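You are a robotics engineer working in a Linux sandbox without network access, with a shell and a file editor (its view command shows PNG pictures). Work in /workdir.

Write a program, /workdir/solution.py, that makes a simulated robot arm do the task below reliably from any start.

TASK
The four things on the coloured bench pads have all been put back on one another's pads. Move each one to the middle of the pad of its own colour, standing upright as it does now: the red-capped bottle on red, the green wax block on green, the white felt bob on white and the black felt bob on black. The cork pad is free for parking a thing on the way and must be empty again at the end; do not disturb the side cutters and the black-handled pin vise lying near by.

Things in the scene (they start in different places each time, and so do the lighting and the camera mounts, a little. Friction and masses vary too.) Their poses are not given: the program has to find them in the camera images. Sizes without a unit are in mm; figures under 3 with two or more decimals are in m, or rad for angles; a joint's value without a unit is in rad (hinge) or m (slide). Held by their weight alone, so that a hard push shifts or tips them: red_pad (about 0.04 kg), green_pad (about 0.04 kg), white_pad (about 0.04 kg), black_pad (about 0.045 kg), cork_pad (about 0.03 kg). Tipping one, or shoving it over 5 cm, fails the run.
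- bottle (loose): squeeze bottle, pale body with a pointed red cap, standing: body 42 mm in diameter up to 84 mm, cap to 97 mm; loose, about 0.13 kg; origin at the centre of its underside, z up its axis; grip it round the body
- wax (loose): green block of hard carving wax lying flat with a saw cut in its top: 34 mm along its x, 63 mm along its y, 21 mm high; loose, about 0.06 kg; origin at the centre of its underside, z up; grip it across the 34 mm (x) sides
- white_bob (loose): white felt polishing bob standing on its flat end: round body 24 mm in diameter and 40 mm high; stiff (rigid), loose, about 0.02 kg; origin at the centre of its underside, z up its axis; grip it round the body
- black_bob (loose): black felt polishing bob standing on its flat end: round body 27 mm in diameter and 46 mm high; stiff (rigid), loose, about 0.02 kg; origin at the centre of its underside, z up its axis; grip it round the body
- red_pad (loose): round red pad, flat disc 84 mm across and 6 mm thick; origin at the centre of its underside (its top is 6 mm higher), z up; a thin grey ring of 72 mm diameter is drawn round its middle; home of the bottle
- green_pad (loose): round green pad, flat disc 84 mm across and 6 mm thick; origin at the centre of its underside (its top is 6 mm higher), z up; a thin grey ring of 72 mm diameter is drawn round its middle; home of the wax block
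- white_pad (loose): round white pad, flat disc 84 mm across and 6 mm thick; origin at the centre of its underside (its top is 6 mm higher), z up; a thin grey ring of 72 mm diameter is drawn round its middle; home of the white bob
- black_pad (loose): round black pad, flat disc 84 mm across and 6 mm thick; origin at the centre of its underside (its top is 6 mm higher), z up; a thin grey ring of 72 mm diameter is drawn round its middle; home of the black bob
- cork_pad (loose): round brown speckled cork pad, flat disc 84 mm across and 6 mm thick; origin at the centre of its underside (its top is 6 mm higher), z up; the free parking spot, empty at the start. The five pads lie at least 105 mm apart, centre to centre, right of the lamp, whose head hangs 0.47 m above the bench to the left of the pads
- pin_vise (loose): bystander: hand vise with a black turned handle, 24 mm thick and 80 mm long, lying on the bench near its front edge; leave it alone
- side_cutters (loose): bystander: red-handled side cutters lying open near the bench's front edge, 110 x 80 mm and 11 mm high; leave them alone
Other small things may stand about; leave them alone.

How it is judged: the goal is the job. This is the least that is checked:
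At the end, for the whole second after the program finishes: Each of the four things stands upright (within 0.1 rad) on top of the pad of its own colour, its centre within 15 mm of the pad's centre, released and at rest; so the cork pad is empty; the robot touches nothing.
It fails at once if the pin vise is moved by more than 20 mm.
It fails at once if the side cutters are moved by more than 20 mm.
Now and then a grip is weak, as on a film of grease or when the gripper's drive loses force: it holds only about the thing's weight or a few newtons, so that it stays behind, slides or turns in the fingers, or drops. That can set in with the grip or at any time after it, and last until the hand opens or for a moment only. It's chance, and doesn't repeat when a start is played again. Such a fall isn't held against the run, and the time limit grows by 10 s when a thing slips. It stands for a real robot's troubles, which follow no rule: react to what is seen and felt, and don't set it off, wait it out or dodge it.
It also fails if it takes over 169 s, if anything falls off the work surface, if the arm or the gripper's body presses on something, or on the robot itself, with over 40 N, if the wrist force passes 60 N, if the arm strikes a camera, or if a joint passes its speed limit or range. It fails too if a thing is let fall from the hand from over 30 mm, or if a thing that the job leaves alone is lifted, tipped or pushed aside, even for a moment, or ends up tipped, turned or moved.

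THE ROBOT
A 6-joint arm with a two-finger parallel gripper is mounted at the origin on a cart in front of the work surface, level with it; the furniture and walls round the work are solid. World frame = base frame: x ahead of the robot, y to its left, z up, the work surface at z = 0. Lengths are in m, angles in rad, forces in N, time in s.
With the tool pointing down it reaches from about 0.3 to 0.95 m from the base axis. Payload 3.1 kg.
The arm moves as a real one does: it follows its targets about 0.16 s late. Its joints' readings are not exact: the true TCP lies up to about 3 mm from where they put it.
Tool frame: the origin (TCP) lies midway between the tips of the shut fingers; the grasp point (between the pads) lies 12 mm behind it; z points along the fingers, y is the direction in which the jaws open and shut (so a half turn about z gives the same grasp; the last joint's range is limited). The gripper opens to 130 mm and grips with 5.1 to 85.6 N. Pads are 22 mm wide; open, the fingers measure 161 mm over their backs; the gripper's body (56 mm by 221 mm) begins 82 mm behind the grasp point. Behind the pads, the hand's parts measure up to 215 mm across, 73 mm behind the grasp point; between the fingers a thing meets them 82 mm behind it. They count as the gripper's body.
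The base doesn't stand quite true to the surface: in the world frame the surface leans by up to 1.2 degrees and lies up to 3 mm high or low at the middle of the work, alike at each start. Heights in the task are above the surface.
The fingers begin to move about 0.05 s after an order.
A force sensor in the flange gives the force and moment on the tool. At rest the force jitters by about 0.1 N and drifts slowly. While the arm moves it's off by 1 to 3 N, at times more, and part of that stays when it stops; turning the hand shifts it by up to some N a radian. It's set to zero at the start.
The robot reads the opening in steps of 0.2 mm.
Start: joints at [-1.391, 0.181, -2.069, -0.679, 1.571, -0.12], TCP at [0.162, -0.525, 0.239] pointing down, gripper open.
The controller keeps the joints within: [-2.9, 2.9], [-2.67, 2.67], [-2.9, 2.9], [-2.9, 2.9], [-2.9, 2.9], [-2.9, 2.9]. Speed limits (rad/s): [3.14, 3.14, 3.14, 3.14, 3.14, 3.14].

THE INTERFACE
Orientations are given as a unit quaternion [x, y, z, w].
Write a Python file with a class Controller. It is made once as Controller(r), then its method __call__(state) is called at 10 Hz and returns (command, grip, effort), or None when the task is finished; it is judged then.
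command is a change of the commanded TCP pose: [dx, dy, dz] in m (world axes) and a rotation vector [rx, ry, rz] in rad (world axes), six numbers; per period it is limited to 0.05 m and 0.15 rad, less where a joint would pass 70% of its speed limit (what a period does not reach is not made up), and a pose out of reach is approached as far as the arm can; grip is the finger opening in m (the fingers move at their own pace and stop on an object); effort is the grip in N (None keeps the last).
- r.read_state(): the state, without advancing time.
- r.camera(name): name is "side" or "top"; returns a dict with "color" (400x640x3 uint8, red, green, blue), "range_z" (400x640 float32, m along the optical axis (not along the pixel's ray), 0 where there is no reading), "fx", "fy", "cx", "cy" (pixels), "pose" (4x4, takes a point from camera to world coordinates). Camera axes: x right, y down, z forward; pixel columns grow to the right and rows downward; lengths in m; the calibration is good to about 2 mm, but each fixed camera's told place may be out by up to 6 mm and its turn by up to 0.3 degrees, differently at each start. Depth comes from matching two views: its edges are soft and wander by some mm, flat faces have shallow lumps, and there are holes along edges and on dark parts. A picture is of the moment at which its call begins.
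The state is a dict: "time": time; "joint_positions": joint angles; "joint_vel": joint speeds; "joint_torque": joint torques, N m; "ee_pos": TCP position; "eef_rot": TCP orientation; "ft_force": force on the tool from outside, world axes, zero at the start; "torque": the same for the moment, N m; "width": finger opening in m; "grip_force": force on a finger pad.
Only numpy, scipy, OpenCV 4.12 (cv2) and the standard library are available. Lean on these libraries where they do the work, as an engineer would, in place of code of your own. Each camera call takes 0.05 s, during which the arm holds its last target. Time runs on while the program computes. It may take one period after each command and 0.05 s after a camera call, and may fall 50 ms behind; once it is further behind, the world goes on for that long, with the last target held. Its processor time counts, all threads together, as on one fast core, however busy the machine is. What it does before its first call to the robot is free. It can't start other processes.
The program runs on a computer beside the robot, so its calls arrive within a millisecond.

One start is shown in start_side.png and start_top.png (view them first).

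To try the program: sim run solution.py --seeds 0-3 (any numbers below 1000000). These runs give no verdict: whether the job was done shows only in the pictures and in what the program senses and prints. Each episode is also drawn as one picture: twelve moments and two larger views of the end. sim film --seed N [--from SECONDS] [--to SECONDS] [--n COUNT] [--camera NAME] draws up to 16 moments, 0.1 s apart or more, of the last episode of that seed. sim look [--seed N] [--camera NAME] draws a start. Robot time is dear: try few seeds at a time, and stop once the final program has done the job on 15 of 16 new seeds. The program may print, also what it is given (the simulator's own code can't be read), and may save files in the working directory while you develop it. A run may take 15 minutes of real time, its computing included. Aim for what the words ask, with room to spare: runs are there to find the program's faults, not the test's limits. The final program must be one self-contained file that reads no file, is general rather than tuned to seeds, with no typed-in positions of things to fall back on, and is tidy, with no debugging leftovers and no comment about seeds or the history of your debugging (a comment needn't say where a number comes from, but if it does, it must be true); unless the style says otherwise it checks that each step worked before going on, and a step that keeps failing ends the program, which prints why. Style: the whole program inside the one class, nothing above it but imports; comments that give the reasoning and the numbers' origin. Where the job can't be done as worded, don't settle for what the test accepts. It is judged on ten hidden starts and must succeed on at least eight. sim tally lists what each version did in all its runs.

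View /workdir/start_side.png

View /workdir/start_top.png

```bash
cd /workdir; ls -la; sim --help; sim run --help; sim film --help; sim look --help; python3 -c "import numpy, scipy, cv2; print(numpy.__version__, scipy.__version__, cv2.__version__)"; nproc
```

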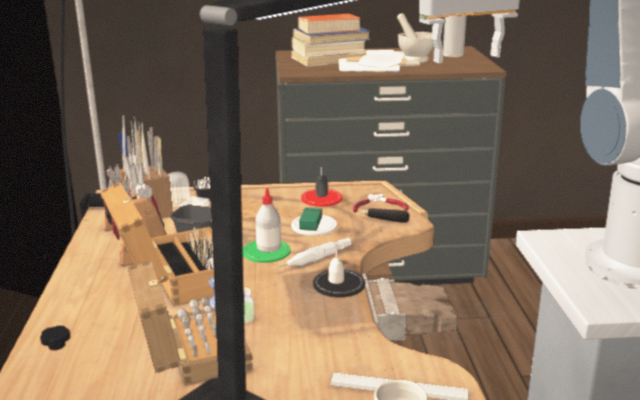

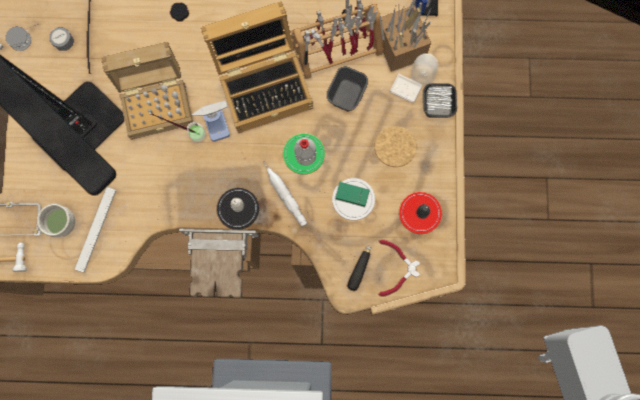

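```text
total 776
drwxr-xr-x  3 agent agent   4096 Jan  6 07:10 .
drwxr-xr-x 23 root  root    4096 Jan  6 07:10 ..
drwxr-xr-x  2 agent agent   4096 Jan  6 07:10 pics
-rw-r--r--  1 agent agent 384352 Jan  1  1970 start_side.png
-rw-r--r--  1 agent agent 395317 Jan  1  1970 start_top.png
usage: sim [-h] {run,look,film,tally} ...

positional arguments:
  {run,look,film,tally}

options:
  -h, --help            show this help message and exit
usage: sim run [-h] [--seeds SEEDS] [--film] program

positional arguments:
  program

options:
  -h, --help     show this help message and exit
  --seeds SEEDS
  --film
usage: sim film [-h] [--seed SEED] [--from START] [--to STOP] [--n N]
                [--camera CAMERA]

options:
  -h, --help       show this help message and exit
  --seed SEED
  --from START
  --to STOP
  --n N
  --camera CAMERA
usage: sim look [-h] [--seed SEED] [--camera CAMERA]

options:
  -h, --help       show this help message and exit
  --seed SEED
  --camera CAMERA
2.3.5 1.16.1 4.12.0
4
```

```bash
cd /workdir; for s in 1 2 3; do sim look --seed $s; done; ls pics; sim tally
```

```text
picture: /workdir/pics/look_1.png
picture: /workdir/pics/look_2.png
picture: /workdir/pics/look_3.png
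look_1.png
look_2.png
look_3.png
no runs yet
```

View /workdir/pics/look_1.png

View /workdir/pics/look_2.png

View /workdir/pics/look_3.png

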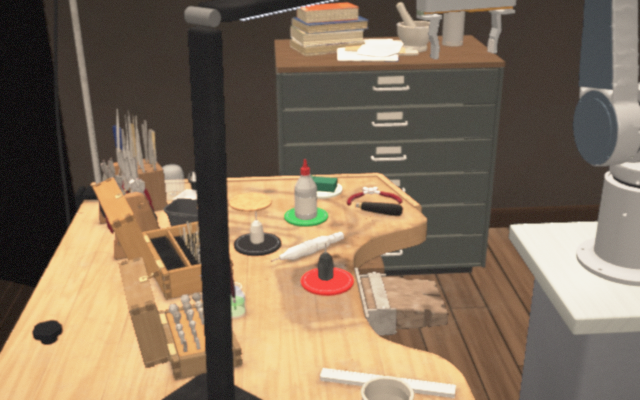

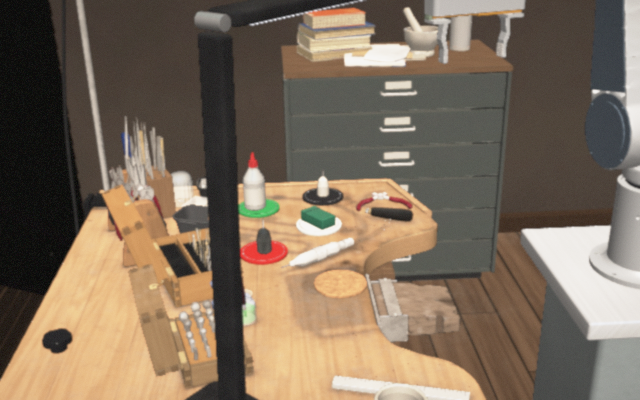

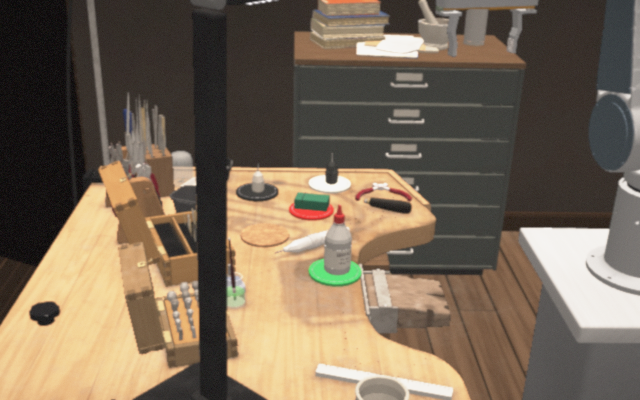

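```bash
cd /workdir; mkdir -p data; cat > cap.py <<'E'
import numpy as np, pickle, time, os
class Controller:
    def __init__(s, r):
        s.r=r
    def __call__(s, st):
        d={'st':st,'top':[s.r.camera('top') for _ in range(4)],'side':[s.r.camera('side') for _ in range(4)]}
        n=len([f for f in os.listdir('/workdir/data') if f.startswith('cap')])
        pickle.dump(d,open('/workdir/data/cap%02d.pkl'%n,'wb'))
        print(n, st)
        for c in ('top','side'):
            print({k:v for k,v in d[c][0].items() if k not in('color','range_z')})
        return None
E
time sim run cap.py --seeds 0-0; ls data pics
```

```text
seed 0: ran (1.7 s)
  peaks (forces smoothed over 0.04 s; joint_speed as a share of its limit): {'wrist_N': 0.02, 'joint_speed': 0.0}
  printed:
    0 {'time': 0.0, 'joint_positions': array([-1.39169923,  0.18483902, -2.06938606, -0.6767486 ,  1.57282167,
           -0.1200841 ]), 'joint_vel': array([ 4.39990619e-04, -1.87159338e-04, -3.82334317e-04,  2.49532264e-04,
           -5.67845353e-04,  7.00406790e-06]), 'joint_torque': array([ 9.17563128e-02, -2.19804156e+01,  1.83650840e+01, -4.44841525e+00,
           -9.84963501e-03,  1.99080557e-02]), 'ee_pos': array([ 0.16250449, -0.524807  ,  0.23577876]), 'eef_rot': array([ 0.8045855 , -0.59382657, -0.00173581, -0.00302796]), 'ft_force': array([0., 0., 0.]), 'torque': array([-4.40678449e-05, -6.20048656e-04,  3.75073880e-04]), 'grip_force': 0.0, 'width': 0.130368}
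    {'fx': 689.2479326217416, 'fy': 689.2479326217416, 'cx': 322.9049830445754, 'cy': 194.32506225213154, 'pose': array([[ 0.00256613, -0.98094301,  0.19427876,  0.26545059],
           [-0.99993622, -0.00465397, -0.01029092, -0.13128713],
           [ 0.01099897, -0.19423996, -0.98089238,  1.33160244],
           [ 0.        ,  0.        ,  0.        ,  1.        ]])}
    {'fx': 746.8829980249715, 'fy': 746.8829980249715, 'cx': 318.2189757390923, 'cy': 211.66649752422492, 'pose': array([[-0.9984626 ,  0.03386511, -0.04388155,  0.56079246],
           [ 0.05359978,  0.3881512 , -0.92003571,  1.05227502],
           [-0.01412443, -0.92097329, -0.38936962,  0.56092516],
           [ 0.        ,  0.        ,  0.        ,  1.        ]])}
1 run
data:
cap00.pkl

pics:
look_1.png
look_2.png
look_3.png

real	0m11.802s
user	0m0.034s
sys	0m0.013s
```

```bash
cd /workdir; sed -i '/print(n, st)/,/items()/d' cap.py; sim run cap.py --seeds 1-11 | grep -c ran; ls data
cat > v.py <<'E'
import pickle, numpy as np, cv2, glob
fs=sorted(glob.glob('data/cap*.pkl'))
tiles=[]
for f in fs:
    d=pickle.load(open(f,'rb'))
    c=d['top'][0]['color'][60:320,170:490]
    tiles.append(cv2.resize(c,None,fx=1.5,fy=1.5,interpolation=cv2.INTER_CUBIC))
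M=np.vstack([np.hstack(tiles[i:i+4]) for i in range(0,12,4)])
cv2.imwrite('m.png',M[...,::-1])
E
python3 v.py; python3 -c "import matplotlib; print('mpl')"
```

View /workdir/m.png

```text
11
cap00.pkl
cap01.pkl
cap02.pkl
cap03.pkl
cap04.pkl
cap05.pkl
cap06.pkl
cap07.pkl
cap08.pkl
cap09.pkl
cap10.pkl
cap11.pkl
Traceback (most recent call last):
  File "<string>", line 1, in <module>
    import matplotlib; print('mpl')
    ^^^^^^^^^^^^^^^^^
ModuleNotFoundError: No module named 'matplotlib'
```

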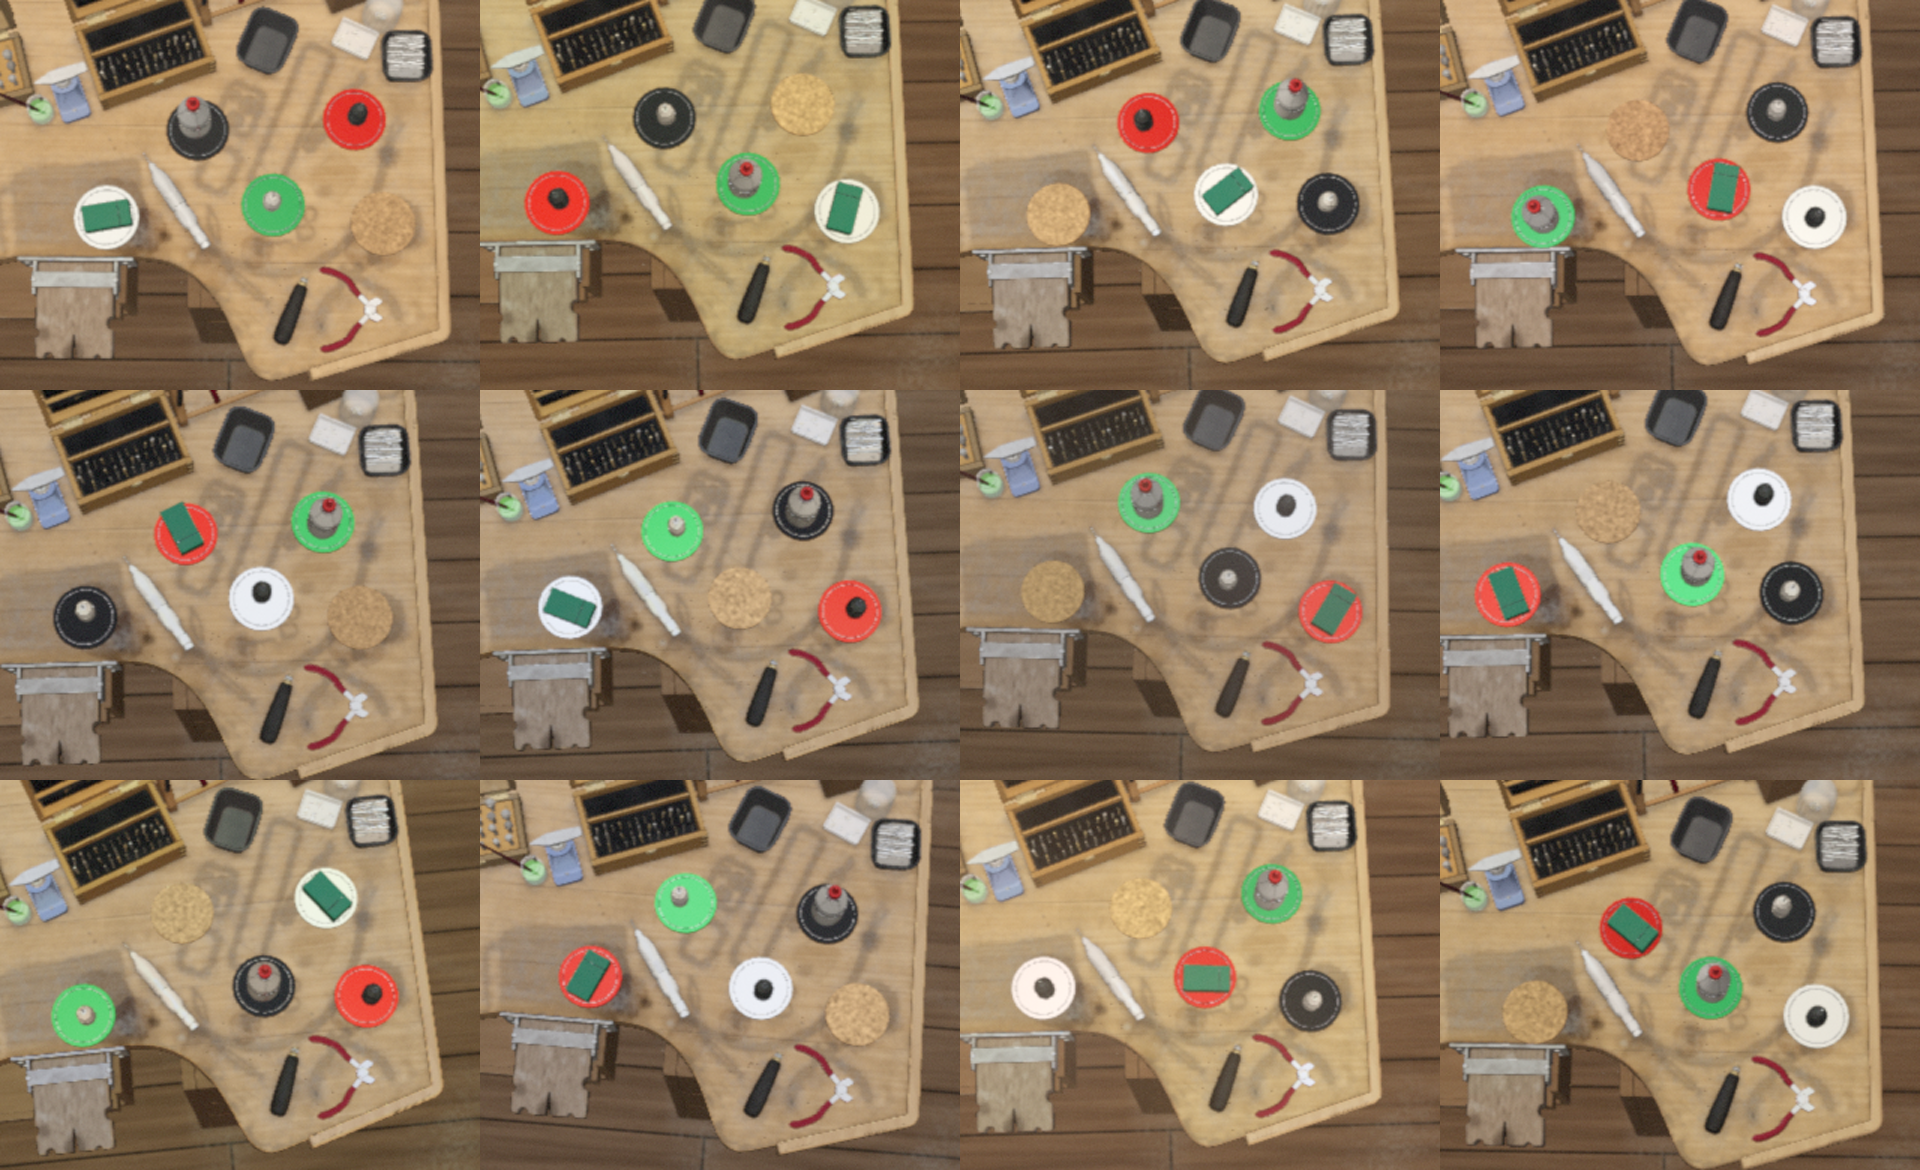

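```bash
cd /workdir; cat > v2.py <<'E'
import pickle, numpy as np, cv2, glob,sys
def cloud(c,z=None):
    z=c['range_z'] if z is None else z
    v,u=np.mgrid[:400,:640]
    P=np.stack([(u-c['cx'])/c['fx']*z,(v-c['cy'])/c['fy']*z,z],-1)
    return P@c['pose'][:3,:3].T+c['pose'][:3,3]
if __name__=='__main__':
  d=pickle.load(open('data/cap00.pkl','rb'))
  rows=[]
  for n,sl in (('top',np.s_[60:320,170:490]),('side',np.s_[100:360,150:470])):
    c=d[n][0]
    zs=np.stack([k['range_z'] for k in d[n]]); ok=(zs>0).all(0)
    print(n,'temporal std',np.median(zs.std(0)[ok]), np.median(np.stack([k['color'] for k in d[n]]).std(0)))
    t=[c['color'][...,::-1]]
    for lo,hi in((-.01,.02),(-.01,.13)):
        P=cloud(c); im=cv2.applyColorMap(np.clip((P[...,2]-lo)/(hi-lo)*255,0,255).astype(np.uint8),cv2.COLORMAP_TURBO); im[c['range_z']==0]=0; t.append(im)
    rows.append(np.hstack([cv2.resize(x[sl],None,fx=2,fy=2,interpolation=cv2.INTER_NEAREST) for x in t]))
  cv2.imwrite('m.png',np.vstack(rows))
E
python3 v2.py
```

View /workdir/m.png

```text
top temporal std 0.0035652795 1.224744871391589
side temporal std 0.004402153 1.118033988749895
```

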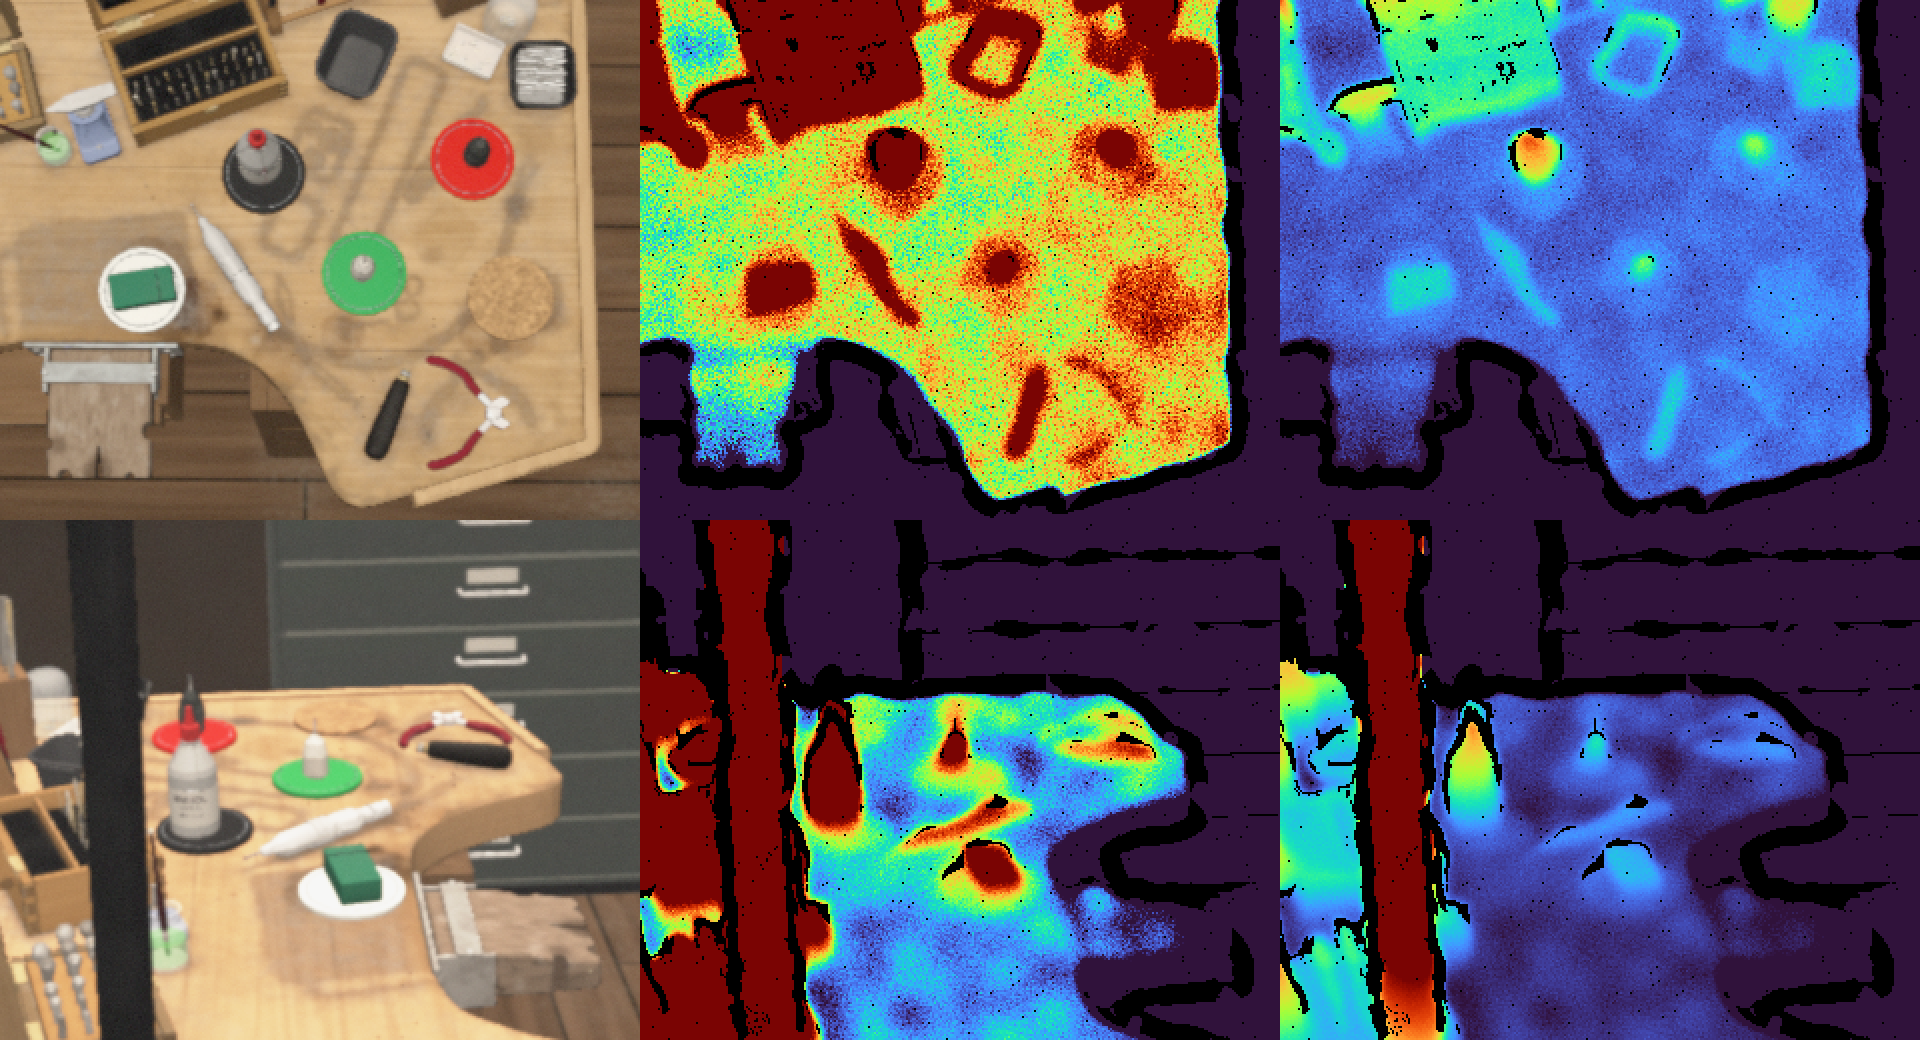

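```bash
cd /workdir; cat > v3.py <<'E'
import pickle, numpy as np, cv2, glob,sys
from v2 import cloud
np.set_printoptions(precision=4,suppress=True,linewidth=200)
def plane(P):
    m=(abs(P[...,2])<.03)&(P[...,0]>.45)&(P[...,0]<.75)&(P[...,1]>-.38)&(P[...,1]<.15)
    Q=P[m];A=np.c_[Q[:,0]-.58,Q[:,1]+.15,np.ones(len(Q))];k=np.ones(len(Q),bool)
    for t in (.012,.008,.005,.004,.004):
        w=np.linalg.lstsq(A[k],Q[k,2],rcond=None)[0];k=abs(A@w-Q[:,2])<t
    return w
for f in sorted(glob.glob('data/cap*.pkl')):
    d=pickle.load(open(f,'rb'));o=[]
    for n in('top','side'):
        z=np.stack([k['range_z'] for k in d[n]]);zm=z.sum(0)/np.maximum((z>0).sum(0),1)
        o.append(plane(cloud(d[n][0],zm)))
    print(*o,d['top'][0]['pose'][:3,3],d['top'][0]['fx'],d['st']['ee_pos'],d['st']['joint_positions'])
d=pickle.load(open('data/cap00.pkl','rb'))
H=np.full((500,700),-1.);C=np.zeros((500,700,3),np.uint8)
for n in('top','side'):
  for c in d[n]:
    P=cloud(c)[c['range_z']>0];i=((1.1-P[:,0])/.002).astype(int);j=((.7-P[:,1])/.002).astype(int)
    k=(i>=0)&(i<500)&(j>=0)&(j<700);np.maximum.at(H,(i[k],j[k]),P[k,2])
im=cv2.applyColorMap(np.clip(np.sqrt(np.clip(H,0,1)/.6)*255,0,255).astype(np.uint8),cv2.COLORMAP_TURBO);im[H<-.05]=0
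im=cv2.resize(im,None,fx=2,fy=2)
for x in np.arange(.2,1.1,.1): cv2.line(im,(0,int((1.1-x)*1000)),(1400,int((1.1-x)*1000)),(255,255,255),1);cv2.putText(im,'%.1f'%x,(0,int((1.1-x)*1000)),0,.6,(255,255,255))
for y in np.arange(-.6,.7,.1): cv2.line(im,(int((.7-y)*1000),0),(int((.7-y)*1000),1000),(255,255,255),1);cv2.putText(im,'%.1f'%y,(int((.7-y)*1000),20),0,.6,(255,255,255))
cv2.imwrite('m.png',im)
E
python3 v3.py
```

View /workdir/m.png

```text
[-0.001  -0.009   0.0075] [ 0.01   -0.015  -0.0001] [ 0.2655 -0.1313  1.3316] 689.2479326217416 [ 0.1625 -0.5248  0.2358] [-1.3917  0.1848 -2.0694 -0.6767  1.5728 -0.1201]
[ 0.0013 -0.0043  0.0006] [-0.0042 -0.0101  0.0019] [ 0.2652 -0.142   1.3272] 689.2479326217416 [ 0.1625 -0.5248  0.2358] [-1.3917  0.1848 -2.0694 -0.6768  1.5728 -0.1201]
[ 0.0071 -0.0094  0.    ] [ 0.0147 -0.014  -0.0055] [ 0.2515 -0.1493  1.3561] 689.2479326217416 [ 0.1625 -0.5248  0.2358] [-1.3917  0.1848 -2.0694 -0.6767  1.5728 -0.1201]
[ 0.0012 -0.0158 -0.0021] [-0.0107 -0.0176  0.0098] [ 0.2667 -0.1498  1.3511] 689.2479326217416 [ 0.1625 -0.5248  0.2358] [-1.3917  0.1848 -2.0694 -0.6767  1.5728 -0.1201]
[ 0.0033 -0.0048 -0.0054] [ 0.0032 -0.0165 -0.0005] [ 0.2671 -0.1428  1.3237] 689.2479326217416 [ 0.1625 -0.5248  0.2358] [-1.3917  0.1848 -2.0694 -0.6767  1.5728 -0.1201]
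[ 0.     -0.0114 -0.0045] [ 0.0052 -0.0117  0.0046] [ 0.2405 -0.143   1.3551] 689.2479326217416 [ 0.1625 -0.5248  0.2358] [-1.3917  0.1848 -2.0694 -0.6768  1.5728 -0.1201]
[ 0.0033 -0.0155  0.0003] [ 0.0098 -0.0087  0.0058] [ 0.2484 -0.161   1.3525] 689.2479326217416 [ 0.1625 -0.5248  0.2358] [-1.3917  0.1848 -2.0694 -0.6767  1.5728 -0.1201]
[ 0.0026 -0.0116  0.0068] [ 0.012  -0.0118  0.0038] [ 0.266  -0.1318  1.3227] 689.2479326217416 [ 0.1625 -0.5248  0.2358] [-1.3917  0.1848 -2.0694 -0.6768  1.5728 -0.1201]
[-0.0027 -0.011   0.0021] [ 0.0057 -0.0162  0.006 ] [ 0.2407 -0.1364  1.3462] 689.2479326217416 [ 0.1625 -0.5248  0.2358] [-1.3917  0.1848 -2.0694 -0.6767  1.5728 -0.1201]
[-0.0027 -0.009   0.0004] [ 0.0136 -0.0169 -0.0022] [ 0.2373 -0.148   1.3534] 689.2479326217416 [ 0.1625 -0.5248  0.2358] [-1.3917  0.1848 -2.0694 -0.6767  1.5728 -0.1201]
[ 0.0022 -0.0046  0.0087] [ 0.0042 -0.0113  0.0028] [ 0.2544 -0.1471  1.3576] 689.2479326217416 [ 0.1625 -0.5248  0.2358] [-1.3917  0.1848 -2.0694 -0.6767  1.5728 -0.1201]
[ 0.0027 -0.013  -0.0002] [-0.0016 -0.0169  0.0043] [ 0.2428 -0.1451  1.3251] 689.2479326217416 [ 0.1625 -0.5248  0.2358] [-1.3917  0.1848 -2.0694 -0.6768  1.5728 -0.1201]
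```

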